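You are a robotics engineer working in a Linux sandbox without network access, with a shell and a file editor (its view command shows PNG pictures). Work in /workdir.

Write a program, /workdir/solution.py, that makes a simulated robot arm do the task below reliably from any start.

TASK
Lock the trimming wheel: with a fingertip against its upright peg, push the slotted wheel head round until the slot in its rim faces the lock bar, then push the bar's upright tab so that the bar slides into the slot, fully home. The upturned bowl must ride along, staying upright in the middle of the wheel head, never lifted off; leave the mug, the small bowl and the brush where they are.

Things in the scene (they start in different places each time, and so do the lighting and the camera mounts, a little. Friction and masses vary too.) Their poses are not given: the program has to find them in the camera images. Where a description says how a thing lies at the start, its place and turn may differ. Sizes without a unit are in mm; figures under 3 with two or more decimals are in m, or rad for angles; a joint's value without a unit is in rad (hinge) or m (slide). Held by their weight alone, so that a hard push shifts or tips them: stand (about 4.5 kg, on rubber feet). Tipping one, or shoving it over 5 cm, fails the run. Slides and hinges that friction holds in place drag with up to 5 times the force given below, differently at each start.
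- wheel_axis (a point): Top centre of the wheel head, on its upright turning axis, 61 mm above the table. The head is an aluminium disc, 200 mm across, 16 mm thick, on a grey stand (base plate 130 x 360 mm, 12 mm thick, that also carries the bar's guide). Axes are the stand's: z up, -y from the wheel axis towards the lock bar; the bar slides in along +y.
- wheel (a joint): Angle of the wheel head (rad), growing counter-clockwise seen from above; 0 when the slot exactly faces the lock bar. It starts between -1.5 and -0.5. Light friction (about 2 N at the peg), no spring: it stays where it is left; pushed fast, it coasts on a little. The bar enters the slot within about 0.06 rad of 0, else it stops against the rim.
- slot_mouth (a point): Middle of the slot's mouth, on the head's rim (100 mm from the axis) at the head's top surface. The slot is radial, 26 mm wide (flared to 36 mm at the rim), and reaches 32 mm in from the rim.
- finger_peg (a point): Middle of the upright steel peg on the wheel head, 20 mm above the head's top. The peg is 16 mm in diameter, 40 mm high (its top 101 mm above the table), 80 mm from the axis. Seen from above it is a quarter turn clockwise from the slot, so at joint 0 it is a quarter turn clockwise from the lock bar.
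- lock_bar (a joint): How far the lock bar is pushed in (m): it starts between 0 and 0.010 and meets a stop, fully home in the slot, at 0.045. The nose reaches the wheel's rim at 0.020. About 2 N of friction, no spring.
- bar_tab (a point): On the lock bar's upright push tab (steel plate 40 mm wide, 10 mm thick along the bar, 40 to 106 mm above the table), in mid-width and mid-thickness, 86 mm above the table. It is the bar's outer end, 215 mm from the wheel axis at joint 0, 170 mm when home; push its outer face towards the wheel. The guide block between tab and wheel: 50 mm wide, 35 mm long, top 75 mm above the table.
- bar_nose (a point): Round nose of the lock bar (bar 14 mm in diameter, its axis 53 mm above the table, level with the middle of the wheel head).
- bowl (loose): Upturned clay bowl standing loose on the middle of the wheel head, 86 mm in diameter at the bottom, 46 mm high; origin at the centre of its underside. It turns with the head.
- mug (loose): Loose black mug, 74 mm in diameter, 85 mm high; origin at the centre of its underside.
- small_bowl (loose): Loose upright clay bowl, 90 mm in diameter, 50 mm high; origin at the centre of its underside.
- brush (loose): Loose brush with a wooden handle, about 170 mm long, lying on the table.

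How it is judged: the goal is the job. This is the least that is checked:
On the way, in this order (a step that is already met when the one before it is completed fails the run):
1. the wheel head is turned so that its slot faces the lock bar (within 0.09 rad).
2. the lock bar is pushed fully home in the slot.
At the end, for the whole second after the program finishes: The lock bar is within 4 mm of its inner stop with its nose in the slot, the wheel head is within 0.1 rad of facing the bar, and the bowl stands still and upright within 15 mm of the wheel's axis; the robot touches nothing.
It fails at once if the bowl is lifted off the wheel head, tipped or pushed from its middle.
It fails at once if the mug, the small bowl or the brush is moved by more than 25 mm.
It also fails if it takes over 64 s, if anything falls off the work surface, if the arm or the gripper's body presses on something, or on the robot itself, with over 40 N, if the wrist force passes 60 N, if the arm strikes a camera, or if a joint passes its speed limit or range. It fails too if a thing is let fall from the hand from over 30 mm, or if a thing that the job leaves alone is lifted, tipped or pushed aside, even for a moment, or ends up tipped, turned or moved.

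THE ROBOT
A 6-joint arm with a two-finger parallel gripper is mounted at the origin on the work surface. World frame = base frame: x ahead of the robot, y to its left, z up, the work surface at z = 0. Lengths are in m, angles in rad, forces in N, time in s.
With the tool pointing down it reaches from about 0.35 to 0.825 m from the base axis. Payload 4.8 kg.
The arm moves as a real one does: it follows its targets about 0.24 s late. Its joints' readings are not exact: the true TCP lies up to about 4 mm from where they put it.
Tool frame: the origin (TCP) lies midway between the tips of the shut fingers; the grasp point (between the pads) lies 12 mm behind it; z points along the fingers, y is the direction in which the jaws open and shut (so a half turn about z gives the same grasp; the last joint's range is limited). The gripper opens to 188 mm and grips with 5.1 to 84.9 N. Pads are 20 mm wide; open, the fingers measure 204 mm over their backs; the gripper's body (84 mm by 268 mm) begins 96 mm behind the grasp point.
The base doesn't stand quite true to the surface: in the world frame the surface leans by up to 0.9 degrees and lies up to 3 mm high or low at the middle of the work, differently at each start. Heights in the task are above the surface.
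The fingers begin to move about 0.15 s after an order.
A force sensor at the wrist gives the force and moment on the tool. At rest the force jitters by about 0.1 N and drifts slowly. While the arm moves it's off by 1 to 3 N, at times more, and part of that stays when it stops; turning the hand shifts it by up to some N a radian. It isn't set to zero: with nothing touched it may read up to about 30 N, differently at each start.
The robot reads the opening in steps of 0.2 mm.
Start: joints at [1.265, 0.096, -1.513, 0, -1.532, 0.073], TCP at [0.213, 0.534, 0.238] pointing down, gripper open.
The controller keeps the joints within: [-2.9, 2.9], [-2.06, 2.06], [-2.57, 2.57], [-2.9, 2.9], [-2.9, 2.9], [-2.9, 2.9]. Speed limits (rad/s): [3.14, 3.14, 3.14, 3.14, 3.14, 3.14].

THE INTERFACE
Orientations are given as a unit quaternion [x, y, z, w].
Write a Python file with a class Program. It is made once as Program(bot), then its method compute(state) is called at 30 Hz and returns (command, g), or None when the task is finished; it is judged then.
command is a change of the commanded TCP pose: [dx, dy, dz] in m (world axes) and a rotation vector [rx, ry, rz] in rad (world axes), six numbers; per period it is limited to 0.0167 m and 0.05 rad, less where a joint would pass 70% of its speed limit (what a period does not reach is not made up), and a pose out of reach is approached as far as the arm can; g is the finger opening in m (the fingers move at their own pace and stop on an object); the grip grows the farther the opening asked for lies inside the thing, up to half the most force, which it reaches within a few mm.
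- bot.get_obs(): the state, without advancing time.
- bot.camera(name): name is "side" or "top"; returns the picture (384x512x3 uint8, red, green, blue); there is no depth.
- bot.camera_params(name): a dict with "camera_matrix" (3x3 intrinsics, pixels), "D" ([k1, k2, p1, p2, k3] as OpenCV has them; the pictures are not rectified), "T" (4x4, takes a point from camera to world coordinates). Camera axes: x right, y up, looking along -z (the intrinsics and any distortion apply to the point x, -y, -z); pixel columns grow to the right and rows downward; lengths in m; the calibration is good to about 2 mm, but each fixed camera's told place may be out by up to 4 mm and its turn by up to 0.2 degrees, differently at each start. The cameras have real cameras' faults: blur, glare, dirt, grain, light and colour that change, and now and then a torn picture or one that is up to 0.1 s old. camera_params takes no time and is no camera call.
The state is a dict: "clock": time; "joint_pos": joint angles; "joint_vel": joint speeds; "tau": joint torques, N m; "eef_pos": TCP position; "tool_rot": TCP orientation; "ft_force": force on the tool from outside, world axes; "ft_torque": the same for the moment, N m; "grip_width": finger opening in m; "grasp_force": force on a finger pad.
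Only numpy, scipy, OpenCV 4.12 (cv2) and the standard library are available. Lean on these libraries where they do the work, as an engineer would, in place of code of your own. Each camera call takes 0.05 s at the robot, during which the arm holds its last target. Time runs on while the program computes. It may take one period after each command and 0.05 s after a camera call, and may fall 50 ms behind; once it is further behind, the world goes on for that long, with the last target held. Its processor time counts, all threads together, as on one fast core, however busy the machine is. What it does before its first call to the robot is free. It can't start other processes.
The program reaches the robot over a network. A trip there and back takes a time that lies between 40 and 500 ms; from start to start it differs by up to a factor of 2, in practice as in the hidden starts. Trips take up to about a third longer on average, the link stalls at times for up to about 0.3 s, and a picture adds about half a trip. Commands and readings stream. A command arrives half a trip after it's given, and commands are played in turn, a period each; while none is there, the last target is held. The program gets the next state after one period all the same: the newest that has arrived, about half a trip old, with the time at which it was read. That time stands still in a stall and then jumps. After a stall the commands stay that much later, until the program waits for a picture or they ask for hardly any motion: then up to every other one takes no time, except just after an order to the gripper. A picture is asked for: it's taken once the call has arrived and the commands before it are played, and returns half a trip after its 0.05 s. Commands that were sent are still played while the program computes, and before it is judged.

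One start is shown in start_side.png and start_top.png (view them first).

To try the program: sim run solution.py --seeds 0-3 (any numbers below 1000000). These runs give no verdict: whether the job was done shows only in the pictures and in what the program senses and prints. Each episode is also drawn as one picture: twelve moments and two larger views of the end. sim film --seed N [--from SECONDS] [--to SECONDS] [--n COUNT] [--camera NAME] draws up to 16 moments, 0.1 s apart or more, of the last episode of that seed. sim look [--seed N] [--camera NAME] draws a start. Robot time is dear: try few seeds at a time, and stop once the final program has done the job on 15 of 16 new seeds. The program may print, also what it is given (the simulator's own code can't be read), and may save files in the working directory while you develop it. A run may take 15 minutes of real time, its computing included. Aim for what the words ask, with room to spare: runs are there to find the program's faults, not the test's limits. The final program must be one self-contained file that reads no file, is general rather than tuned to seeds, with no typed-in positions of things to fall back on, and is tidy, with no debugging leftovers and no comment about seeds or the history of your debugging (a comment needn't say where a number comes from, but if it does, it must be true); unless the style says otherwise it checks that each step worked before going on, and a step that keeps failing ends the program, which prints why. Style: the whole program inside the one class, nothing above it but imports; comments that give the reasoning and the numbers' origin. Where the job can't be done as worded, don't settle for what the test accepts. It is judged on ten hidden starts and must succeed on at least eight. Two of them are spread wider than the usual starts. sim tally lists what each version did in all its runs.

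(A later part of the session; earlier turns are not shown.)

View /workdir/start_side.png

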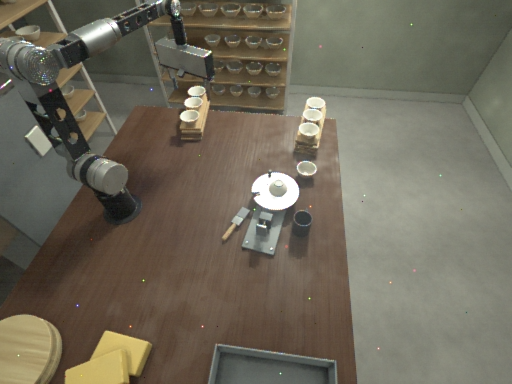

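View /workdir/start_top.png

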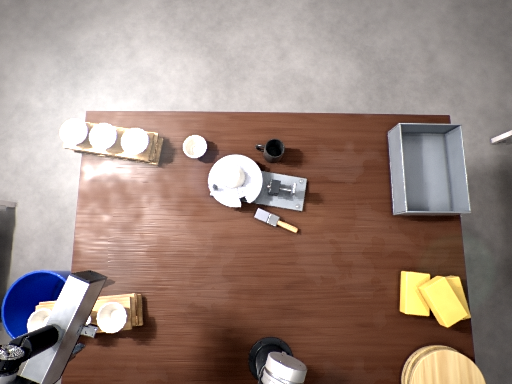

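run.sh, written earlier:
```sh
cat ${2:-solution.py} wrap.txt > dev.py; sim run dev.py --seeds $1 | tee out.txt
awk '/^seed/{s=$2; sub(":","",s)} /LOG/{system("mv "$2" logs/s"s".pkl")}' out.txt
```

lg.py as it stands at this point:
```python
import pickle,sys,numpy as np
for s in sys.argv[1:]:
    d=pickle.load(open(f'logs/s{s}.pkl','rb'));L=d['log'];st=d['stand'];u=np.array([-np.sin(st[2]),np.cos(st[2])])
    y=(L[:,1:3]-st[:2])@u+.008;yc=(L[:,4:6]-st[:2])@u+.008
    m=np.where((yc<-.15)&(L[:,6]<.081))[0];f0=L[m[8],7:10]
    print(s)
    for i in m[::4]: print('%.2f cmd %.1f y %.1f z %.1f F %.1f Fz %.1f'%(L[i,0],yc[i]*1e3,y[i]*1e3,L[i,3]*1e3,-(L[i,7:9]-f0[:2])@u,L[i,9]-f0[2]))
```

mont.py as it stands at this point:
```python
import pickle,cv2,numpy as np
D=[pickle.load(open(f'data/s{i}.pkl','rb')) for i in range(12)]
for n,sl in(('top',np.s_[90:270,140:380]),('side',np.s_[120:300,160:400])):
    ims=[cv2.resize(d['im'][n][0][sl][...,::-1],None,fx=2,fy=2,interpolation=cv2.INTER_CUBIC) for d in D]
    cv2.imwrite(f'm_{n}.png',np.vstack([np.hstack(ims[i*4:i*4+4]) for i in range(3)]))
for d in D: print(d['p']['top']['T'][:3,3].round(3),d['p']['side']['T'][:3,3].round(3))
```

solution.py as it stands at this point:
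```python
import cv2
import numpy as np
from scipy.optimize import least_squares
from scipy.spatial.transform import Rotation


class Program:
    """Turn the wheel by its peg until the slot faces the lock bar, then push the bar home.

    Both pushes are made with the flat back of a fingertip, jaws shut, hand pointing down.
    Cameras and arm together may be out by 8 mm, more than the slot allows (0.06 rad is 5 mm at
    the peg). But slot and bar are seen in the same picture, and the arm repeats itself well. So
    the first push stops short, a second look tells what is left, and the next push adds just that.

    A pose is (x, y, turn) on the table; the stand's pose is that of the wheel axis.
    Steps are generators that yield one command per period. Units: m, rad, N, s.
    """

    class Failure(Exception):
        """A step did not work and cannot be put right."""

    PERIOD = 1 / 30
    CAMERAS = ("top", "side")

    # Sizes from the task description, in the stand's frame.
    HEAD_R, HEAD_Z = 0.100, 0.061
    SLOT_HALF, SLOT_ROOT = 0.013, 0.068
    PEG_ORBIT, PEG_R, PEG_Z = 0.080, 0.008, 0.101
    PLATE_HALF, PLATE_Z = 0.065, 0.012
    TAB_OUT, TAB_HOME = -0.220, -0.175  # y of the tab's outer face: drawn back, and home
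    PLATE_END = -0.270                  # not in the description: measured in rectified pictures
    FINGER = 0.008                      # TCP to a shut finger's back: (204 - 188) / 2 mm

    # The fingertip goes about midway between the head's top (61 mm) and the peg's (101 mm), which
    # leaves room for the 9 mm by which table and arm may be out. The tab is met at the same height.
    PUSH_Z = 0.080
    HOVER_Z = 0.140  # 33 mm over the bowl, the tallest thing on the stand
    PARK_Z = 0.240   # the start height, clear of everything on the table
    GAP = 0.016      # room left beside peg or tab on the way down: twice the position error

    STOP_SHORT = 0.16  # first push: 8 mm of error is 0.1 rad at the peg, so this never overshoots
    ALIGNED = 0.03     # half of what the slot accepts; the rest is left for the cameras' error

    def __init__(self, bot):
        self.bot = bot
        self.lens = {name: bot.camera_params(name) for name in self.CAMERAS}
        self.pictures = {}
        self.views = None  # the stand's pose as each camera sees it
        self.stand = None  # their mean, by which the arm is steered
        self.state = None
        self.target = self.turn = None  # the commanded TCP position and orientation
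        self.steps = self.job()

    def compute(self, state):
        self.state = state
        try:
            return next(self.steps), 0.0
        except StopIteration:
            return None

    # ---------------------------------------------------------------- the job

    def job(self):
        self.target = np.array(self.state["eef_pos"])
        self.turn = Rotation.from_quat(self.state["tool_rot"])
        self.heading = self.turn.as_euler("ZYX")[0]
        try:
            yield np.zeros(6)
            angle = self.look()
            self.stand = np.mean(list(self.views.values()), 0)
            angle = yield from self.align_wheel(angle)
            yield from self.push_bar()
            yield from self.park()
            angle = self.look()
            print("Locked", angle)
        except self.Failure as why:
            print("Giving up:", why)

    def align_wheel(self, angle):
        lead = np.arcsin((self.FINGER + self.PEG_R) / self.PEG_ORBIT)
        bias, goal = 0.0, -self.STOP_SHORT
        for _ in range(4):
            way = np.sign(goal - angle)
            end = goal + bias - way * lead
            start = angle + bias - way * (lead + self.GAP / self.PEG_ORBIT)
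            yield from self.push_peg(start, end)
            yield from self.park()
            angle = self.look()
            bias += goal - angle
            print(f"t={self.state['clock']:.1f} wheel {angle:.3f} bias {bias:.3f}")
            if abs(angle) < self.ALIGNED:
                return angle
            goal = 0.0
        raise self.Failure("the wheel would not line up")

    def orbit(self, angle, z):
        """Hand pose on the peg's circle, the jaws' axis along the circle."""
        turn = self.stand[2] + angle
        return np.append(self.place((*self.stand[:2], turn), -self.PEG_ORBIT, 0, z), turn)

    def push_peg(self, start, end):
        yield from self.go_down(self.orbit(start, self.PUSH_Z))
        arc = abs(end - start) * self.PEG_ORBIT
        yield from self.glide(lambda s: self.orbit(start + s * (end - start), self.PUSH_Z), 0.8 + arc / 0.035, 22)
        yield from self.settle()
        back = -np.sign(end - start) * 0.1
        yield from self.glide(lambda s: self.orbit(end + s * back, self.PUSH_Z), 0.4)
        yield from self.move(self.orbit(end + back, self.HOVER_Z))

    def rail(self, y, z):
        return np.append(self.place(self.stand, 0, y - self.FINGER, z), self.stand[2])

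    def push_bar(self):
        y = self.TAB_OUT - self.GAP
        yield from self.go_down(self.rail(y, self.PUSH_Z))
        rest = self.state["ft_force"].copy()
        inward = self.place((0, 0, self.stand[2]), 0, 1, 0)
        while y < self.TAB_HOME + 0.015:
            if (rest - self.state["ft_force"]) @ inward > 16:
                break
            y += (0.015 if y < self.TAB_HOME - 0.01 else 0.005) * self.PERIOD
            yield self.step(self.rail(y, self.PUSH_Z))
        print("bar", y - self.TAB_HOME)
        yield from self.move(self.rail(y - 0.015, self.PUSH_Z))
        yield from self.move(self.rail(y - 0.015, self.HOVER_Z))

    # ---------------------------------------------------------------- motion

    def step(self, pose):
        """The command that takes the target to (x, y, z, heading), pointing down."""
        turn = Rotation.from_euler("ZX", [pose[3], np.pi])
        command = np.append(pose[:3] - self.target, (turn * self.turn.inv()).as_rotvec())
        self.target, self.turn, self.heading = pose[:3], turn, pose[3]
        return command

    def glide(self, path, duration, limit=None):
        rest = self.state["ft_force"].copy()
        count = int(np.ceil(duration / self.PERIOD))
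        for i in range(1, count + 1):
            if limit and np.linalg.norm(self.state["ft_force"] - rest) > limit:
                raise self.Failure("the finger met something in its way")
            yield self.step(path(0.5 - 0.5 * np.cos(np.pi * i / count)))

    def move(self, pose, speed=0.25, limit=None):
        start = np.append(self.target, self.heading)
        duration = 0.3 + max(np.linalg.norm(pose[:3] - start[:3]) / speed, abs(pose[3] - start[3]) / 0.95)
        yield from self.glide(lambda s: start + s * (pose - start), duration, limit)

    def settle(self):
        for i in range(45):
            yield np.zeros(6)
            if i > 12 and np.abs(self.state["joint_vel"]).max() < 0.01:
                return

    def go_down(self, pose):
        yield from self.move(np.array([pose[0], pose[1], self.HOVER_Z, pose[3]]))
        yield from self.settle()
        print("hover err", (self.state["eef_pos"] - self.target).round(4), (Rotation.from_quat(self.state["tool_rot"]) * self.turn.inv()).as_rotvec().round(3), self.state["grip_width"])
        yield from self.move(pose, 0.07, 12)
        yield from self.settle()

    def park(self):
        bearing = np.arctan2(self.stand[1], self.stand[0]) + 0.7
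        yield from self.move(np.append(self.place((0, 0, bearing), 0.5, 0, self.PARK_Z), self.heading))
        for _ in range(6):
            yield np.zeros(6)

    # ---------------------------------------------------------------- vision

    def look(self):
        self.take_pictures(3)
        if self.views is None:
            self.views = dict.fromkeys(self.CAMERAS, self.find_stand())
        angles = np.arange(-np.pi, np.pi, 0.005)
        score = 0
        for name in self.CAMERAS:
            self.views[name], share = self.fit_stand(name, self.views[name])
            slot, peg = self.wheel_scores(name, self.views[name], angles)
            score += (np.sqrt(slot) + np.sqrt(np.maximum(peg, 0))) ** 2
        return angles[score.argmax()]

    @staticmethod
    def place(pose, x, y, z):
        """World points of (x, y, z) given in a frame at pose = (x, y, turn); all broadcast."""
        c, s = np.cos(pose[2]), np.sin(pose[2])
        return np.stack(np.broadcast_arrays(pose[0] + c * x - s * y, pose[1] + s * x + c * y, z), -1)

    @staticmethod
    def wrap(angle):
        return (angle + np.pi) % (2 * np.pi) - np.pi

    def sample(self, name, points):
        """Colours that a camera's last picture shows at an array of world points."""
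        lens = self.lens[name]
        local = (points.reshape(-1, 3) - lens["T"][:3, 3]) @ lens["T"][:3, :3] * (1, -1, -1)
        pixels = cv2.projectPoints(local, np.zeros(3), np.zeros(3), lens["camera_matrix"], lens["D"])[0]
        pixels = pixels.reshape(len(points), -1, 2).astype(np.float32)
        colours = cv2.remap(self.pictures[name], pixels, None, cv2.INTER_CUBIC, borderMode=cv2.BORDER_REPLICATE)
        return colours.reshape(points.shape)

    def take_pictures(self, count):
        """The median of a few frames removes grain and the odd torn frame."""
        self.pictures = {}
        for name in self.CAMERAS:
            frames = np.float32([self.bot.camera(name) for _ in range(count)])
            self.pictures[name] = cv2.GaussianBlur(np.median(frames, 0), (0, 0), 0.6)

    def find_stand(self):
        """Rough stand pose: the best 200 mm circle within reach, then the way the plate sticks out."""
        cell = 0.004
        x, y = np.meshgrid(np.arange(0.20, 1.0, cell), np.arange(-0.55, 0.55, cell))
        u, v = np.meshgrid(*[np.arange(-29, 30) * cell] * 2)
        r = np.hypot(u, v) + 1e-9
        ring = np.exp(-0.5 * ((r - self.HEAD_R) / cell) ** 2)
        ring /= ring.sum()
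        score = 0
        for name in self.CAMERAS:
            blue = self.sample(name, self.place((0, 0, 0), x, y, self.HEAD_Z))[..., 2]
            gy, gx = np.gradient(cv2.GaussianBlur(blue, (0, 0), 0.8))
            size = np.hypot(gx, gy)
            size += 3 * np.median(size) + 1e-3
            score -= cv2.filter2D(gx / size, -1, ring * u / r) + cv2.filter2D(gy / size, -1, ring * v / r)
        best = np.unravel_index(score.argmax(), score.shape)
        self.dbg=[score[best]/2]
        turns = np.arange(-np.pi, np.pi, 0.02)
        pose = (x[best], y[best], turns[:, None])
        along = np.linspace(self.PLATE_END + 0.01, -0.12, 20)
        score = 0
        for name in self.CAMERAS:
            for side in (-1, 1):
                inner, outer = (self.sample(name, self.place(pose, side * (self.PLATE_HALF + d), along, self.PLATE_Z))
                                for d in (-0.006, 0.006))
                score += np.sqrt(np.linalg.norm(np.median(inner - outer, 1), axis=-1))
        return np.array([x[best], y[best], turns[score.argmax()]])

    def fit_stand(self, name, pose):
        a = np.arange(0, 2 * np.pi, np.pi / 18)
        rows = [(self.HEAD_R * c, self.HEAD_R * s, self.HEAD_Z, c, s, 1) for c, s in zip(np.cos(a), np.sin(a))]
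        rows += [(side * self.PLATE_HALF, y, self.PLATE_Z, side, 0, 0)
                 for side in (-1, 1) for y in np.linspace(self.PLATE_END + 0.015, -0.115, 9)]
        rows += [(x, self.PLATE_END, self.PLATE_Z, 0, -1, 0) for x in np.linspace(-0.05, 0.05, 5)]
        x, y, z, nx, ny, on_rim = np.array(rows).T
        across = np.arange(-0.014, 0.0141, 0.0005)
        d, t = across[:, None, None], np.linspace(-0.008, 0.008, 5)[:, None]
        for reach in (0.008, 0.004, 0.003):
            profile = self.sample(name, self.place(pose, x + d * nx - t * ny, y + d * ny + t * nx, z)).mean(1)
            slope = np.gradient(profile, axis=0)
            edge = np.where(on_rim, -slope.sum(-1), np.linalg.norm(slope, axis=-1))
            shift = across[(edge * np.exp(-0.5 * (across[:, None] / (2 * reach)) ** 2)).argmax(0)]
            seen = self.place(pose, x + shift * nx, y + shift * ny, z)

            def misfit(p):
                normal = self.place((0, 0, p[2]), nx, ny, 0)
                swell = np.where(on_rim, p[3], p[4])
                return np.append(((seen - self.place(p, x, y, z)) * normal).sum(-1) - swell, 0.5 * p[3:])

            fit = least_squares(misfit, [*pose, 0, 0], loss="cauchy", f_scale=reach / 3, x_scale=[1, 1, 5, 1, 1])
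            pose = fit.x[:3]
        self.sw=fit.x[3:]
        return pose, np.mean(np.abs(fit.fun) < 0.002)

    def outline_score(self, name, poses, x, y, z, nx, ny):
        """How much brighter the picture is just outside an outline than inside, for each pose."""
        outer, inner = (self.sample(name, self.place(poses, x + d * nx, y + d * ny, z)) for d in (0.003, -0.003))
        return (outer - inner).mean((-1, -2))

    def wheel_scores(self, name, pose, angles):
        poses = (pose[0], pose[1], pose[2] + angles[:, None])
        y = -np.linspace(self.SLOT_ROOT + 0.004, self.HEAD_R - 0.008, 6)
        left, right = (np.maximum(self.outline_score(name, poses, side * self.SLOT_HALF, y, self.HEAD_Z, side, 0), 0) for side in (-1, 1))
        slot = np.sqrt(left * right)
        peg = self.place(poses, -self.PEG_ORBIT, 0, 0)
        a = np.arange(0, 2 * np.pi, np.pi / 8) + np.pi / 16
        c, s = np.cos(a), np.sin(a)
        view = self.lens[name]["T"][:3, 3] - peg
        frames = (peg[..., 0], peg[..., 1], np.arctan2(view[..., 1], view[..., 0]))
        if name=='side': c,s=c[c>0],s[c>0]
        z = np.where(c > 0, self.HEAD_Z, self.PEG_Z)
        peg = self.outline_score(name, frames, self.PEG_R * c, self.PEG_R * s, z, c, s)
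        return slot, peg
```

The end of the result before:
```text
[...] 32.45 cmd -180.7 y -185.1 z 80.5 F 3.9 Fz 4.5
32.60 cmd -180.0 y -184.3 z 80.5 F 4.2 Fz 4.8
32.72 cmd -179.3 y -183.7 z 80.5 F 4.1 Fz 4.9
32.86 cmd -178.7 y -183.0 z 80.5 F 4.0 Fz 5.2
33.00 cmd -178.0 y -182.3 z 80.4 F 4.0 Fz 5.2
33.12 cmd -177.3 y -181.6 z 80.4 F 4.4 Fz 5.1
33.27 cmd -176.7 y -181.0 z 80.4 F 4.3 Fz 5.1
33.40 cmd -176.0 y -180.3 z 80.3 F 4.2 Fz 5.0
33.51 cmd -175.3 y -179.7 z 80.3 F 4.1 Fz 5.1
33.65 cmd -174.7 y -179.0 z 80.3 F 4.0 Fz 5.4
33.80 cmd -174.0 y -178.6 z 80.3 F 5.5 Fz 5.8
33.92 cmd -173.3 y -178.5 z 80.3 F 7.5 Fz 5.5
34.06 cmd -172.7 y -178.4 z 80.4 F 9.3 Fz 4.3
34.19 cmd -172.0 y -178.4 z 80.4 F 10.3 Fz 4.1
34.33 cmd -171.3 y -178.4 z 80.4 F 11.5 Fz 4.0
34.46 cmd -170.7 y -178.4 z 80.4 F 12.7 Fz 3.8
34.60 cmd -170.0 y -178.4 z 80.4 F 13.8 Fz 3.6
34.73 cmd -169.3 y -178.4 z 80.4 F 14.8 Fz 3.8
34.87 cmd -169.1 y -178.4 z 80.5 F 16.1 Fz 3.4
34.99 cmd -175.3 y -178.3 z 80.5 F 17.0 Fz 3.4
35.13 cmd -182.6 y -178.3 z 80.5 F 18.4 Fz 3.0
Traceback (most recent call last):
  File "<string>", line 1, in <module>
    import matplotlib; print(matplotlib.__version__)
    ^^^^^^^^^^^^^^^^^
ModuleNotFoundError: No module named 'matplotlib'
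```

```bash
cd /workdir; cat > lp.py <<'E'
import pickle,sys,numpy as np
for s in sys.argv[1:]:
    d=pickle.load(open(f'logs/s{s}.pkl','rb'));L=d['log'];st=d['stand']
    f=lambda p:(np.arctan2(st[1]-p[:,1],st[0]-p[:,0])-st[2],np.hypot(*(p-st[:2]).T))
    a,r=f(L[:,1:3]);ac,rc=f(L[:,4:6])
    m=np.where((rc<.09)&(L[:,6]<.081))[0];f0=L[m[8],7:10]
    print(s)
    for i in m[::5]:
        t=a[i]+st[2];F=L[i,7:10]-f0
        print('%.2f cmd %.3f a %.3f r %.1f z %.1f Ft %.1f Fr %.1f Fz %.1f'%(L[i,0],ac[i],a[i],r[i]*1e3,L[i,3]*1e3,-F[0]*np.sin(t)+F[1]*np.cos(t),F[0]*np.cos(t)+F[1]*np.sin(t),F[2]))
E
python3 lp.py 2
cat > lv.py <<'E'
import pickle,sys,numpy as np,cv2
from solution import Program
class B:
    def __init__(s,l): s.l=l
    def camera_params(s,n): return s.l[n]
rows=[]
for s in sys.argv[1:]:
    d=pickle.load(open(f'logs/s{s}.pkl','rb'));P=Program(B(d['lens']));row=[]
    x,y=np.meshgrid(np.arange(-.11,.11,.001),np.arange(.11,-.24,-.001))
    for n in P.CAMERAS:
        for t,pic in [d['looks'][i] for i in (0,1,-2,-1)]:
            P.pictures={k:np.float32(v) for k,v in pic.items()}
            im=P.sample(n,P.place(d['views'][n],x,y,.061)).clip(0,255).astype(np.uint8)[...,::-1].copy()
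            for yy in range(110,350,8): im[yy,110]=(0,0,255)
            cv2.putText(im,s,(2,14),0,.5,(0,255,0));row.append(im)
    rows.append(np.hstack(row))
cv2.imwrite('z.png',np.vstack(rows))
E
python3 lv.py 1 2
```

View /workdir/z.png

```text
2
5.97 cmd -1.288 a -1.302 r 78.2 z 101.2 Ft -0.4 Fr -1.0 Fz 0.0
6.15 cmd -1.288 a -1.300 r 78.2 z 90.1 Ft -0.2 Fr -1.2 Fz 0.0
6.31 cmd -1.288 a -1.299 r 78.2 z 83.9 Ft -0.1 Fr -0.7 Fz -0.3
6.47 cmd -1.288 a -1.299 r 78.4 z 81.4 Ft -0.2 Fr -0.7 Fz 0.2
6.65 cmd -1.283 a -1.299 r 78.4 z 80.7 Ft -0.3 Fr -0.3 Fz -0.0
6.79 cmd -1.264 a -1.299 r 78.4 z 80.5 Ft -0.1 Fr -0.8 Fz 0.1
6.97 cmd -1.231 a -1.291 r 78.2 z 79.8 Ft -0.1 Fr -0.5 Fz 0.3
7.15 cmd -1.185 a -1.266 r 77.7 z 77.9 Ft 0.6 Fr -0.9 Fz 0.4
7.30 cmd -1.128 a -1.240 r 77.3 z 78.5 Ft 0.2 Fr -0.6 Fz 0.6
7.47 cmd -1.061 a -1.204 r 76.8 z 79.6 Ft 0.1 Fr -0.5 Fz 0.3
7.64 cmd -0.987 a -1.146 r 77.2 z 80.1 Ft 0.3 Fr -0.4 Fz 0.4
7.81 cmd -0.907 a -1.080 r 77.3 z 80.1 Ft -0.7 Fr -0.4 Fz 0.4
7.97 cmd -0.825 a -1.028 r 77.7 z 80.3 Ft 3.1 Fr -0.9 Fz -1.6
8.14 cmd -0.742 a -0.947 r 78.0 z 80.2 Ft 3.8 Fr -1.0 Fz -2.0
8.31 cmd -0.663 a -0.865 r 78.5 z 80.2 Ft 3.9 Fr 0.7 Fz -3.2
8.47 cmd -0.588 a -0.789 r 79.2 z 80.4 Ft 4.5 Fr 2.6 Fz -2.1
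8.64 cmd -0.521 a -0.713 r 79.5 z 80.4 Ft 4.2 Fr 2.5 Fz -2.8
8.82 cmd -0.464 a -0.636 r 79.8 z 80.3 Ft 3.8 Fr 1.5 Fz -2.6
8.97 cmd -0.418 a -0.574 r 80.0 z 80.3 Ft 3.8 Fr 0.5 Fz -2.4
9.14 cmd -0.385 a -0.518 r 80.1 z 80.2 Ft 3.6 Fr 0.4 Fz -2.6
9.32 cmd -0.366 a -0.469 r 80.2 z 80.2 Ft 3.6 Fr -1.2 Fz -2.1
9.47 cmd -0.361 a -0.415 r 80.0 z 80.0 Ft 3.7 Fr -2.7 Fz -1.4
9.62 cmd -0.361 a -0.380 r 79.2 z 80.3 Ft 3.4 Fr -3.1 Fz -1.1
9.81 cmd -0.361 a -0.359 r 78.6 z 80.3 Ft 3.6 Fr -3.1 Fz -0.8
9.98 cmd -0.363 a -0.353 r 78.3 z 80.4 Ft 3.5 Fr -3.2 Fz -0.4
10.14 cmd -0.411 a -0.351 r 78.3 z 80.4 Ft 3.7 Fr -3.3 Fz -0.4
10.31 cmd -0.460 a -0.351 r 78.2 z 80.4 Ft 3.7 Fr -2.6 Fz -0.7
16.79 cmd -0.561 a -0.555 r 78.1 z 100.5 Ft -0.3 Fr -0.1 Fz 0.0
17.05 cmd -0.561 a -0.554 r 78.1 z 86.3 Ft 0.3 Fr -0.4 Fz -0.0
17.19 cmd -0.561 a -0.555 r 78.0 z 83.0 Ft -0.2 Fr -0.4 Fz 0.1
17.38 cmd -0.561 a -0.555 r 78.0 z 81.1 Ft 0.2 Fr -0.7 Fz 0.1
17.55 cmd -0.548 a -0.555 r 78.0 z 80.6 Ft 0.2 Fr -0.5 Fz 0.1
17.69 cmd -0.518 a -0.554 r 78.1 z 80.4 Ft 0.1 Fr -0.2 Fz 0.3
17.88 cmd -0.474 a -0.535 r 78.4 z 79.1 Ft 0.2 Fr -0.3 Fz 0.2
18.04 cmd -0.420 a -0.505 r 78.5 z 78.3 Ft -0.3 Fr -0.0 Fz 0.5
18.21 cmd -0.361 a -0.469 r 78.3 z 79.4 Ft 0.4 Fr 0.2 Fz 0.3
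18.37 cmd -0.304 a -0.423 r 78.3 z 79.8 Ft 0.3 Fr -0.0 Fz 0.9
18.53 cmd -0.253 a -0.368 r 78.3 z 79.8 Ft 0.8 Fr -0.4 Fz -0.7
18.71 cmd -0.214 a -0.353 r 80.3 z 80.2 Ft 2.8 Fr 0.2 Fz 0.8
18.88 cmd -0.191 a -0.310 r 80.5 z 80.2 Ft 4.1 Fr -1.0 Fz -0.4
18.97 cmd -0.185 a -0.285 r 80.5 z 80.1 Ft 4.6 Fr -2.5 Fz 0.5
19.22 cmd -0.185 a -0.211 r 80.1 z 80.0 Ft 3.4 Fr -3.2 Fz 1.1
19.38 cmd -0.185 a -0.179 r 80.0 z 80.0 Ft 3.6 Fr -2.7 Fz -0.2
19.54 cmd -0.185 a -0.163 r 80.0 z 80.0 Ft 4.0 Fr -3.1 Fz -0.4
19.71 cmd -0.199 a -0.160 r 79.1 z 80.2 Ft 2.5 Fr -2.2 Fz -0.1
19.88 cmd -0.260 a -0.160 r 76.7 z 80.4 Ft 1.1 Fr -0.5 Fz 0.0
20.03 cmd -0.285 a -0.160 r 76.6 z 80.5 Ft 0.6 Fr 0.1 Fz 0.5
```

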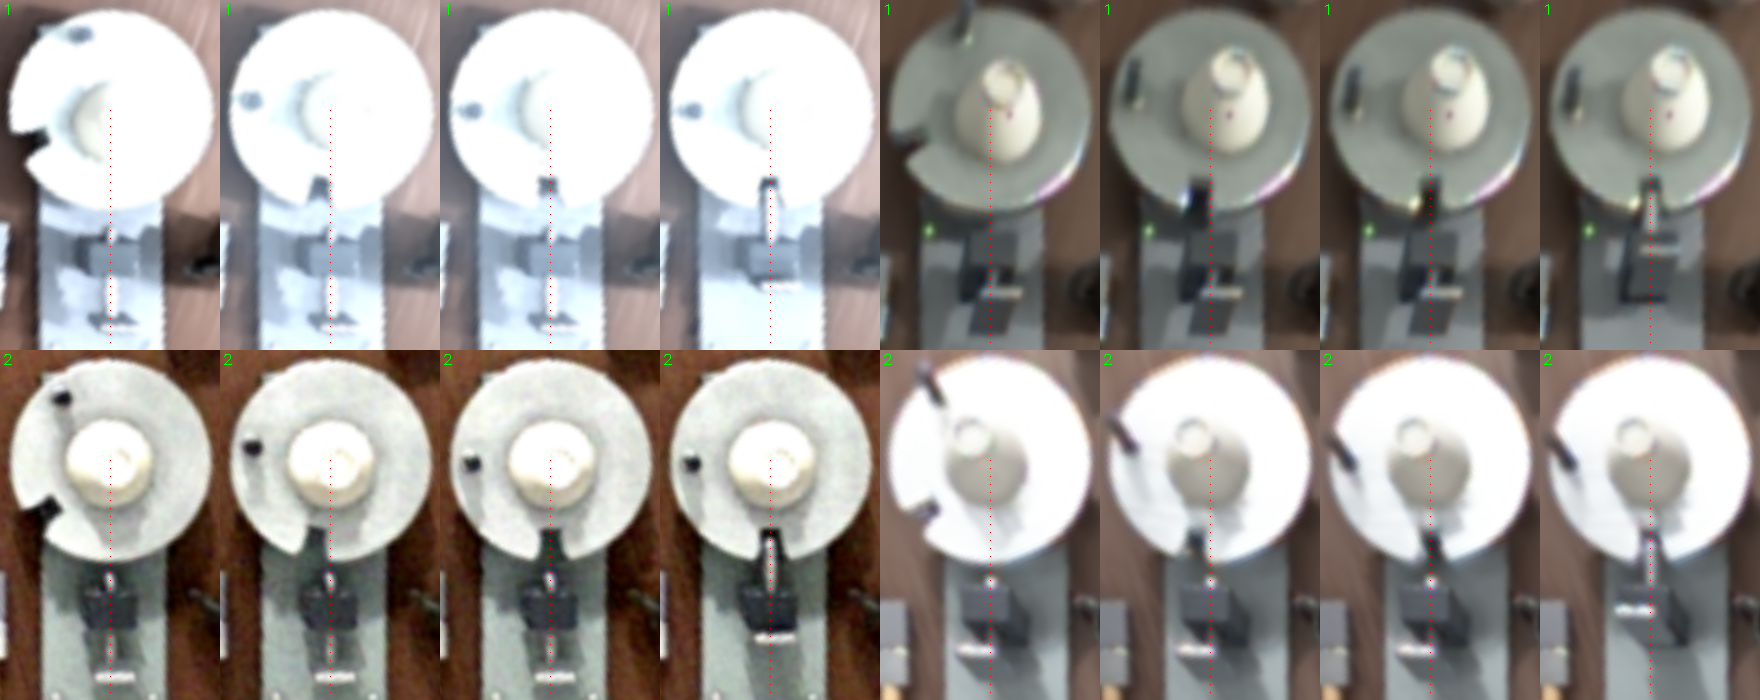

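```bash
cd /workdir; cat > fk.py <<'E'
import pickle,numpy as np
L=np.vstack([pickle.load(open(f'logs/s{s}.pkl','rb'))['log'] for s in(1,2)])
q=L[:,10:16];print(q.min(0).round(2),q.max(0).round(2))
a=q[:,1];b=a-q[:,2];c=b-q[:,4];print(c.min(),c.max())
r=np.hypot(L[:,1],L[:,2]);z=L[:,3]
A=np.vstack([np.c_[np.sin(a),np.sin(b),np.sin(c),0*a],np.c_[np.cos(a),np.cos(b),np.cos(c),0*a+1]])
x,res,*_=np.linalg.lstsq(A,np.r_[r,z],rcond=None);print(x,np.sqrt(res/len(A)))
for zz in(.08,.14,.24): print(zz,np.sqrt((x[0]+x[1])**2-(zz+x[2]-x[3])**2))
print(np.percentile(np.abs(L[:,16:]).max(1),[5,10,20]))
E
python3 fk.py
```

```text
[-0.35 -0.28 -2.   -0.02 -1.54 -0.36] [ 1.27  0.48 -1.27  0.01 -1.23  1.82]
3.1321300606107085 3.153996319928539
[0.38563505 0.53854828 0.37069635 0.24665751] [0.00026445]
0.08 0.9013783811214364
0.14 0.885662647438706
0.24 0.8494648650335878
[0.00398589 0.00734187 0.01332213]
```

```bash
cd /workdir; cat > solution.py <<'E'
import cv2
import numpy as np
from scipy.optimize import least_squares
from scipy.spatial.transform import Rotation


class Program:
    """Turn the wheel by its peg until the slot faces the lock bar, then push the bar home.

    Both pushes are made with the flat back of a fingertip, jaws shut, hand pointing down.
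    Cameras and arm together may be out by some 8 mm, more than the slot allows (0.06 rad is 5 mm
    at the peg). But slot and bar show in the same picture, and the arm repeats itself well. So the
    first push stops short, a second look tells what is left, and the next push adds just that.

    A pose on the table is (x, y, turn); the stand's is that of the wheel axis. A hand pose is
    (x, y, z, heading). Steps are generators that yield one command a period. Units: m, rad, N, s.
    """

    class Setback(Exception):
        """A push did not work; it may be tried again after a fresh look."""

    class Failure(Exception):
        """The job cannot go on."""

    PERIOD = 1 / 30
    CAMERAS = ("top", "side")

    # Sizes from the task description, in the stand's frame.
    HEAD_R, HEAD_Z = 0.100, 0.061
    SLOT_HALF, SLOT_ROOT = 0.013, 0.068
    PEG_ORBIT, PEG_R, PEG_Z = 0.080, 0.008, 0.101
    PLATE_HALF, PLATE_Z = 0.065, 0.012
    TAB_OUT, TAB_HOME = -0.220, -0.175  # y of the tab's outer face: drawn right back, and home
    PLATE_END = -0.270                  # not in the description: measured in rectified pictures
    FINGER = 0.008                      # from the TCP to a shut finger's back: (204 - 188) / 2 mm
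    LEAD = np.arcsin((FINGER + PEG_R) / PEG_ORBIT)  # angle from the TCP to the peg that it touches

    # The fingertip goes about midway between the head's top (61 mm) and the peg's (101 mm), which
    # leaves room for the 9 mm by which table and arm may be out. The tab is met at the same height.
    PUSH_Z = 0.080
    HOVER_Z = 0.140  # 33 mm over the bowl, the tallest thing on the stand
    PARK_Z = 0.240   # the start height, clear of everything on the table
    GAP = 0.016      # room left beside peg or tab on the way down: twice the position error

    STOP_SHORT = 0.16  # for the first push: 8 mm of error is 0.1 rad at the peg
    ALIGNED = 0.03     # half of what the slot accepts; the other half is for the cameras' error
    # Peg and bar drag with up to 10 N and the sensor is out by 3 N in motion, so 16 N is a stop.
    # That is still far less than the stand's weight of 44 N.
    STOP_FORCE = 16.0
    MAX_PUSHES = 6  # three are needed when all goes well

    def __init__(self, bot):
        self.bot = bot
        self.lens = {name: bot.camera_params(name) for name in self.CAMERAS}
        self.pictures = {}
        self.views = {}    # the stand's pose as each camera sees it
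        self.stand = None  # their mean at the first look, by which the arm is steered
        self.bias = 0.0    # wheel angle by the arm's reckoning, less the angle seen
        self.state = None
        self.hand = None   # the commanded hand pose ...
        self.turn = None   # ... and the orientation that goes with it
        self.steps = self.job()

    def compute(self, state):
        self.state = state
        try:
            return next(self.steps), 0.0
        except StopIteration:
            return None
        except self.Failure as why:
            print(f"Giving up: {why}.")
            return None

    # ------------------------------------------------------------------ the job

    def job(self):
        """Look, make the push that is called for, get out of the cameras' way, and look again."""
        self.turn = Rotation.from_quat(self.state["tool_rot"])
        self.hand = np.append(self.state["eef_pos"], self.turn.as_euler("ZYX")[0])
        yield np.zeros(6)  # lets the jaws shut during the first look
        angle = self.look()
        goal = -self.STOP_SHORT if angle < -2 * self.STOP_SHORT else 0.0
        for _ in range(self.MAX_PUSHES):
            reckoned, locked = None, False
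            try:
                if abs(angle) > self.ALIGNED:
                    reckoned = yield from self.push_peg(angle, goal)
                else:
                    yield from self.push_bar()
                    locked = True
            except self.Setback as why:
                print(f"Setback: {why}.")
            yield from self.park()
            angle = self.look()
            if locked:
                # A bar of 14 mm in a slot of 26 mm leaves the wheel less than 0.1 rad of play.
                if abs(angle) > 0.1:
                    raise self.Failure(f"the bar seemed home, but the wheel is at {angle:.2f} rad")
                print("The wheel is locked.")
                return
            if reckoned is not None:
                self.bias, goal = reckoned - angle, 0.0
        raise self.Failure(f"not locked after {self.MAX_PUSHES} pushes, wheel at {angle:.2f} rad")

    def push_peg(self, angle, goal):
        """Push the wheel from angle to goal, either way round; return where the arm reckons it is."""
        way = np.sign(goal - angle)
        start = angle + self.bias - way * (self.LEAD + self.GAP / self.PEG_ORBIT)
        end = goal + self.bias - way * self.LEAD
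        yield from self.go_down(self.orbit(start))
        # Slow, and slowest at the end, so that the wheel does not coast and the bowl does not slip.
        # The last 4 mm are a stroke of their own, since the arm overruns a long one by a mm or two.
        near = end - way * 0.05
        yield from self.sweep(start, near, 0.035, self.STOP_FORCE)
        yield from self.sweep(near, end, 0.008, self.STOP_FORCE)
        yield from self.settle()
        x, y = self.on_stand(self.state["eef_pos"])
        yield from self.sweep(end, end - way * 0.1, 0.1)
        return np.arctan2(-y, -x) + way * self.LEAD

    def push_bar(self):
        """Push the tab until it meets a stop, and check that this stop is the inner one."""
        # The peg was last pushed along the bar's line, so the bias is the error along that line.
        shift = -self.bias * self.PEG_ORBIT
        y, home = self.TAB_OUT + shift - self.GAP, self.TAB_HOME + shift
        yield from self.go_down(self.rail(y))
        rest = np.array(self.state["ft_force"])
        inward = self.place((0, 0, self.stand[2]), 0, 1, 0)
        # The arm gives about 1 mm per 2 N and trails its target by 0.4 s: at 18 mm/s even an early
        # stop adds only some 15 N before the push ends, and at 7 mm/s the inner one adds 5 N.
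        # The target may run 25 mm past home, more than that give and that lag can take up.
        while True:
            short = home - (self.on_stand(self.state["eef_pos"])[1] + self.FINGER)
            force = (rest - self.state["ft_force"]) @ inward
            if force > self.STOP_FORCE or y > home + 0.025:
                break
            y += (0.018 if short > 0.012 else 0.007) * self.PERIOD
            yield self.step(self.rail(y))
        print(f"The tab ended {short * 1000:.1f} mm short of its reckoned home, at {force:.0f} N.")
        yield from self.move(self.rail(min(y, home - short) - 0.008), 0.1)
        if force <= self.STOP_FORCE:
            raise self.Setback("the finger felt no stop")
        # The rim would stop the bar 25 mm short; 6 mm is what the reckoning itself may be out by.
        if short > 0.006:
            raise self.Setback("the bar stopped short of home")

    # ------------------------------------------------------------------ geometry

    @staticmethod
    def place(pose, x, y, z):
        """World points of (x, y, z) given in the frame at a pose; everything broadcasts."""
        c, s = np.cos(pose[2]), np.sin(pose[2])
        return np.stack(np.broadcast_arrays(pose[0] + c * x - s * y, pose[1] + s * x + c * y, z), -1)

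    def on_stand(self, point):
        """A world point's x and y in the stand's frame."""
        return self.place((0, 0, -self.stand[2]), *(point[:2] - self.stand[:2]), 0)[:2]

    def orbit(self, angle):
        """Hand pose where the peg would be at this wheel angle, a finger's back facing along its path."""
        turn = self.stand[2] + angle
        point = self.place((*self.stand[:2], turn), -self.PEG_ORBIT, 0, self.PUSH_Z)
        # The last joint stands at the arm's bearing less the heading, and its range ends at 2.9.
        return np.append(point, max(turn, np.arctan2(point[1], point[0]) - 2.75))

    def rail(self, y):
        """Hand pose with a finger's back across the bar's line at y."""
        return np.append(self.place(self.stand, 0, y - self.FINGER, self.PUSH_Z), self.stand[2])

    # ------------------------------------------------------------------ motion

    def step(self, hand):
        """The command that takes the target to this hand pose."""
        # Past the arm's upright reach the fingers lean outward, about the jaws' axis, so that their
        # backs stay upright. The wrist is 0.37 m above the tip, so it keeps within reach that way.
        lean = np.clip(4 * (np.hypot(*hand[:2]) - 0.82), 0, 0.3)
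        turn = Rotation.from_euler("ZYX", [hand[3], -lean, np.pi])
        command = np.append(hand[:3] - self.hand[:3], (turn * self.turn.inv()).as_rotvec())
        self.hand, self.turn = hand, turn
        return command

    def glide(self, path, duration, limit=np.inf):
        """Follow path(0..1) from rest to rest; go back a little if the force changes by over limit."""
        rest = np.array(self.state["ft_force"])
        shares = 0.5 - 0.5 * np.cos(np.linspace(0, np.pi, int(duration / self.PERIOD) + 2))
        for i, share in enumerate(shares):
            if np.linalg.norm(self.state["ft_force"] - rest) > limit:
                yield from self.move(path(shares[max(i - 20, 0)]))  # further back than the arm's lag
                raise self.Setback("the finger met something in its way")
            yield self.step(path(share))

    def move(self, hand, speed=0.28, limit=np.inf):
        """Straight move. A glide peaks at 1.57 times its mean rate; limits are 0.5 m/s and 1.5 rad/s."""
        start, span = self.hand, hand - self.hand
        duration = 0.3 + max(np.linalg.norm(span[:3]) / speed, abs(span[3]) / 0.95)
        yield from self.glide(lambda share: start + share * span, duration, limit)

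    def sweep(self, start, end, speed, limit=np.inf):
        """Move along the peg's path."""
        duration = 0.3 + abs(end - start) * self.PEG_ORBIT / speed
        yield from self.glide(lambda share: self.orbit(start + share * (end - start)), duration, limit)

    def settle(self):
        """Wait out the arm's lag and the network's, by the readings' own clock, until the arm is still."""
        begun = self.state["clock"]
        while (waited := self.state["clock"] - begun) < 2.0:
            if waited > 0.45 and np.abs(self.state["joint_vel"]).max() < 0.01:
                return
            yield np.zeros(6)

    def go_down(self, hand):
        """Travel to above a hand pose, check the arrival, and lower the finger to it."""
        yield from self.move(np.array([*hand[:2], self.HOVER_Z, hand[3]]))
        yield from self.settle()
        # Commands are relative, so the record of the target drifts unless it is reset at rest.
        miss = np.linalg.norm(self.state["eef_pos"] - self.hand[:3])
        self.hand = np.append(self.state["eef_pos"], self.hand[3])
        self.turn = Rotation.from_quat(self.state["tool_rot"])
        if miss > self.GAP:
            raise self.Setback(f"the arm arrived {miss * 1000:.0f} mm off")
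        if self.state["grip_width"] > 0.003:
            raise self.Setback("the jaws are not shut")
        yield from self.move(hand, 0.07, limit=10)  # nothing should be touched on the way down
        yield from self.settle()

    def park(self):
        """Rise, then swing aside: 0.7 rad to the left the arm hides the stand from neither camera."""
        yield from self.move(np.array([*self.hand[:2], self.HOVER_Z, self.hand[3]]), 0.15)
        bearing = np.arctan2(self.stand[1], self.stand[0]) + 0.7
        heading = max(self.hand[3], bearing - 2.75)
        yield from self.move(np.append(self.place((0, 0, bearing), 0.5, 0, self.PARK_Z), heading))

    # ------------------------------------------------------------------ vision
    # Brightness and colour vary too much for thresholds, so the known outlines are fitted to edges.
    # Each camera has a stand pose of its own, which takes its mounting error out of the wheel angle.

    def look(self):
        """Measure the wheel angle (and the first time, place the stand); more frames if in doubt."""
        angles = np.arange(-np.pi, np.pi, 0.004)
        for frames in (3, 5, 7):
            self.take_pictures(frames)
            guesses = self.views or dict.fromkeys(self.CAMERAS, self.find_stand())
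            fits = {name: self.fit_stand(name, guesses.get(name, self.stand)) for name in self.CAMERAS}
            # A clear view has over 90 % of the outline in place.
            views = {name: pose for name, (pose, share) in fits.items() if share > 0.7}
            if not views:
                continue
            score = sum(self.wheel_score(name, pose, angles) for name, pose in views.items())
            angle = angles[score.argmax()]
            if score[np.abs(angles - angle) > 0.3].max() >= 0.75 * score.max():
                continue
            self.views.update(views)
            if self.stand is None:
                self.stand = np.mean(list(views.values()), 0)
            print(f"At {self.state['clock']:.1f} s the wheel is at {angle:.3f} rad.")
            return angle
        raise self.Failure("the cameras cannot make out the wheel and its slot")

    def take_pictures(self, frames):
        """The median of a few frames removes grain and the odd torn picture."""
        for name in self.CAMERAS:
            stack = np.float32([self.bot.camera(name) for _ in range(frames)])
            self.pictures[name] = cv2.GaussianBlur(np.median(stack, 0), (0, 0), 0.6)

    def sample(self, name, points):
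        """The colours that a camera's last picture shows at an array of world points."""
        lens = self.lens[name]
        local = (points.reshape(-1, 3) - lens["T"][:3, 3]) @ lens["T"][:3, :3] * (1, -1, -1)
        pixels, _ = cv2.projectPoints(local, np.zeros(3), np.zeros(3), lens["camera_matrix"], lens["D"])
        pixels = np.float32(pixels.reshape(len(points), -1, 2))
        colours = cv2.remap(self.pictures[name], pixels, None, cv2.INTER_CUBIC, borderMode=cv2.BORDER_REPLICATE)
        return colours.reshape(points.shape)

    def find_stand(self):
        """Rough stand pose: the best circle of the head's size, then the way the plate sticks out."""
        cell = 0.004  # about a pixel
        x, y = np.meshgrid(np.arange(0.2, 1.0, cell), np.arange(-0.55, 0.55, cell))
        u, v = np.meshgrid(*[np.arange(-29, 30) * cell] * 2)
        r = np.hypot(u, v) + 1e-9
        ring = np.exp(-0.5 * ((r - self.HEAD_R) / cell) ** 2)
        score = 0
        for name in self.CAMERAS:
            # Grey metal stands out most from the brown table in blue.
            blue = self.sample(name, self.place((0, 0, 0), x, y, self.HEAD_Z))[..., 2]
            gy, gx = np.gradient(cv2.GaussianBlur(blue, (0, 0), 0.8))
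            size = np.hypot(gx, gy)
            size += 3 * np.median(size) + 1e-3  # edges count by direction only, once above the grain
            score -= cv2.filter2D(gx / size, -1, ring * u / r) + cv2.filter2D(gy / size, -1, ring * v / r)
        centre = x.flat[score.argmax()], y.flat[score.argmax()]

        turns = np.arange(-np.pi, np.pi, 0.02)
        poses = (*centre, turns[:, None])
        along = np.linspace(self.PLATE_END + 0.01, -self.HEAD_R - 0.02, 20)
        score = 0
        for name in self.CAMERAS:
            for side in (-1, 1):
                inner, outer = (
                    self.sample(name, self.place(poses, side * (self.PLATE_HALF + d), along, self.PLATE_Z))
                    for d in (-0.006, 0.006))
                score += np.sqrt(np.linalg.norm(np.median(inner - outer, 1), axis=-1))
        return np.array([*centre, turns[score.argmax()]])

    def fit_stand(self, name, pose):
        """Fit rim and plate to one picture; return the pose and the share of edges within 2 mm."""
        # Pieces of outline, about 16 mm long: place, outward normal, and whether part of the rim.
        a = np.arange(0, 2 * np.pi, np.pi / 18)
        pieces = [(self.HEAD_R * c, self.HEAD_R * s, self.HEAD_Z, c, s, 1) for c, s in zip(np.cos(a), np.sin(a))]
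        pieces += [(side * self.PLATE_HALF, y, self.PLATE_Z, side, 0, 0) for side in (-1, 1)
                   for y in np.linspace(self.PLATE_END + 0.015, -self.HEAD_R - 0.015, 9)]
        pieces += [(x, self.PLATE_END, self.PLATE_Z, 0, -1, 0) for x in np.linspace(-0.05, 0.05, 5)]
        x, y, z, nx, ny, on_rim = np.array(pieces).T
        across = np.arange(-0.014, 0.0141, 0.0005)
        d, t = across[:, None, None], np.linspace(-0.008, 0.008, 5)[:, None]

        def misfit(p, seen):
            # Glare swells a bright outline; p[3] and p[4] take that up for rim and plate.
            off = ((seen - self.place(p, x, y, z)) * self.place((0, 0, p[2]), nx, ny, 0)).sum(-1)
            return np.append(off - np.where(on_rim, p[3], p[4]), 0.5 * p[3:])

        for reach in (0.008, 0.004, 0.003):
            profile = self.sample(name, self.place(pose, x + d * nx - t * ny, y + d * ny + t * nx, z)).mean(1)
            slope = np.gradient(profile, axis=0)
            # The head is brighter than what is round it; the plate may differ in colour only.
            edge = np.where(on_rim, -slope.sum(-1), np.linalg.norm(slope, axis=-1))
            shift = across[(edge * np.exp(-0.5 * (across[:, None] / (2 * reach)) ** 2)).argmax(0)]
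            seen = self.place(pose, x + shift * nx, y + shift * ny, z)
            fit = least_squares(misfit, [*pose, 0, 0], args=(seen,), loss="cauchy", f_scale=reach / 3,
                                x_scale=[1, 1, 5, 1, 1])
            pose = fit.x[:3]
        return pose, np.mean(np.abs(fit.fun) < 0.002)

    def darkness(self, name, poses, x, y, z, nx, ny):
        """For each pose, how much darker the picture is just inside an outline than just outside."""
        outer, inner = (self.sample(name, self.place(poses, x + d * nx, y + d * ny, z)) for d in (0.003, -0.003))
        return np.maximum((outer - inner).mean((-1, -2)), 0)

    def wheel_score(self, name, pose, angles):
        """How well slot and peg, both dark against the head, fit one picture at each wheel angle."""
        poses = (*pose[:2], pose[2] + angles[:, None])
        y = -np.linspace(self.SLOT_ROOT + 0.004, self.HEAD_R - 0.008, 6)  # short of the flare
        left, right = (self.darkness(name, poses, side * self.SLOT_HALF, y, self.HEAD_Z, side, 0) for side in (-1, 1))
        slot = np.sqrt(left * right)  # both walls must show

        # The peg's outline is the near half of its foot and the far half of its top. From the side
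        # the top shows against the table, not the head, so there only the foot is used.
        foot = self.place(poses, -self.PEG_ORBIT, 0, 0)
        view = self.lens[name]["T"][:3, 3] - foot
        facing = (foot[..., 0], foot[..., 1], np.arctan2(view[..., 1], view[..., 0]))
        a = (np.arange(16 if name == "top" else 8) - 3.5) * np.pi / 8
        c, s = np.cos(a), np.sin(a)
        z = np.where(c > 0, self.HEAD_Z, self.PEG_Z)
        peg = self.darkness(name, facing, self.PEG_R * c, self.PEG_R * s, z, c, s)
        return (np.sqrt(slot) + np.sqrt(peg)) ** 2  # favours an angle at which both show
E
cat > t2.py <<'E'
import pickle,numpy as np,glob,sys
from solution import Program
class B:
    def __init__(s,d): s.d=d;s.i=0
    def camera_params(s,n): return s.d['p'][n]
    def camera(s,n): s.i+=1; return s.d['im'][n][s.i%len(s.d['im'][n])]
A=np.arange(-np.pi,np.pi,.004)
for i in range(12):
    P=Program(B(pickle.load(open(f'data/s{i}.pkl','rb'))));P.state={'clock':0}
    a=P.look();S={n:P.wheel_score(n,P.views[n],A) for n in P.views};s=sum(S.values())
    print('   ',i,P.stand.round(3),'ratio %.2f'%(s[abs(A-a)>.3].max()/s.max()),{n:(round(A[v.argmax()],3).item(),round(v.max())) for n,v in S.items()})
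E
python3 t2.py; sed -i 's/s.target,/s.hand[:3],/' wrap.txt; bash run.sh 7-10
```

```text
At 0.0 s the wheel is at -0.678 rad.
    0 [ 0.532  0.115 -0.338] ratio 0.36 {'top': (-0.678, 315), 'side': (-0.698, 69)}
At 0.0 s the wheel is at -1.178 rad.
    1 [0.619 0.155 0.308] ratio 0.31 {'top': (-1.178, 328), 'side': (-1.182, 116)}
At 0.0 s the wheel is at -0.890 rad.
    2 [ 0.539  0.019 -0.288] ratio 0.16 {'top': (-0.89, 493), 'side': (-0.894, 253)}
At 0.0 s the wheel is at -1.402 rad.
    3 [0.537 0.055 0.058] ratio 0.19 {'top': (-1.406, 416), 'side': (-1.394, 283)}
At 0.0 s the wheel is at -0.890 rad.
    4 [ 0.668  0.043 -0.296] ratio 0.18 {'top': (-0.89, 454), 'side': (-0.894, 250)}
At 0.0 s the wheel is at -1.426 rad.
    5 [ 0.674  0.062 -0.155] ratio 0.28 {'top': (-1.422, 348), 'side': (-1.438, 196)}
At 0.0 s the wheel is at -0.510 rad.
    6 [ 0.578 -0.02  -0.089] ratio 0.16 {'top': (-0.502, 478), 'side': (-0.526, 244)}
At 0.0 s the wheel is at -1.186 rad.
    7 [ 0.626  0.111 -0.189] ratio 0.44 {'top': (-1.186, 435), 'side': (-1.21, 15)}
At 0.0 s the wheel is at -0.626 rad.
    8 [0.601 0.134 0.199] ratio 0.27 {'top': (-0.626, 474), 'side': (-0.634, 104)}
At 0.0 s the wheel is at -0.782 rad.
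    9 [0.619 0.062 0.19 ] ratio 0.20 {'top': (-0.778, 214), 'side': (-0.79, 212)}
At 0.0 s the wheel is at -0.978 rad.
    10 [ 0.683 -0.045 -0.249] ratio 0.16 {'top': (-0.978, 352), 'side': (-0.994, 232)}
At 0.0 s the wheel is at -1.342 rad.
    11 [ 0.559  0.027 -0.329] ratio 0.23 {'top': (-1.35, 259), 'side': (-1.334, 236)}
seed 7: ran (41.25 s, 0.16 s of it while the program computed)
  peaks (forces smoothed over 0.04 s; joint_speed as a share of its limit): {'wrist_N': 18.4, 'joint_speed': 0.32}
  printed:
    At 0.0 s the wheel is at -1.186 rad.
    At 14.4 s the wheel is at -0.138 rad.
    At 24.5 s the wheel is at -0.010 rad.
    The tab ended 3.6 mm short of its reckoned home, at 16 N.
    At 38.7 s the wheel is at -0.006 rad.
    The wheel is locked.
    LOG /workdir/logs/1799215082522859.pkl
seed 8: ran (57.7 s, 0.1 s of it while the program computed)
  peaks (forces smoothed over 0.04 s; joint_speed as a share of its limit): {'wrist_N': 16.87, 'joint_speed': 0.31}
  printed:
    At 0.0 s the wheel is at -0.622 rad.
    At 11.7 s the wheel is at -0.190 rad.
    At 21.7 s the wheel is at -0.074 rad.
    At 31.5 s the wheel is at -0.042 rad.
    At 41.0 s the wheel is at -0.022 rad.
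    The tab ended 3.7 mm short of its reckoned home, at 16 N.
    At 55.4 s the wheel is at -0.018 rad.
    The wheel is locked.
    LOG /workdir/logs/1799215082631795.pkl
seed 9: ran (49.59 s, 0.12 s of it while the program computed)
  peaks (forces smoothed over 0.04 s; joint_speed as a share of its limit): {'wrist_N': 21.03, 'joint_speed': 0.32}
  printed:
    At 0.0 s the wheel is at -0.782 rad.
    At 12.1 s the wheel is at -0.274 rad.
    At 22.6 s the wheel is at -0.066 rad.
    At 32.5 s the wheel is at -0.026 rad.
    The tab ended 1.4 mm short of its reckoned home, at 16 N.
    At 47.3 s the wheel is at -0.018 rad.
    The wheel is locked.
    LOG /workdir/logs/1799215082657234.pkl
seed 10: ran (60.72 s, 0.13 s of it while the program computed)
  peaks (forces smoothed over 0.04 s; joint_speed as a share of its limit): {'wrist_N': 20.14, 'joint_speed': 0.28}
  printed:
    At 0.0 s the wheel is at -0.982 rad.
    At 13.5 s the wheel is at -0.218 rad.
    At 23.9 s the wheel is at -0.126 rad.
    At 34.2 s the wheel is at -0.062 rad.
    At 44.2 s the wheel is at -0.026 rad.
    The tab ended 4.1 mm short of its reckoned home, at 16 N.
    At 58.3 s the wheel is at -0.022 rad.
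    The wheel is locked.
    LOG /workdir/logs/1799215082508345.pkl
seed 7 drawn, picture: /workdir/pics/film_18_7.png
seed 8 drawn, picture: /workdir/pics/film_18_8.png
seed 9 drawn, picture: /workdir/pics/film_18_9.png
seed 10 drawn, picture: /workdir/pics/film_18_10.png
4 run
```

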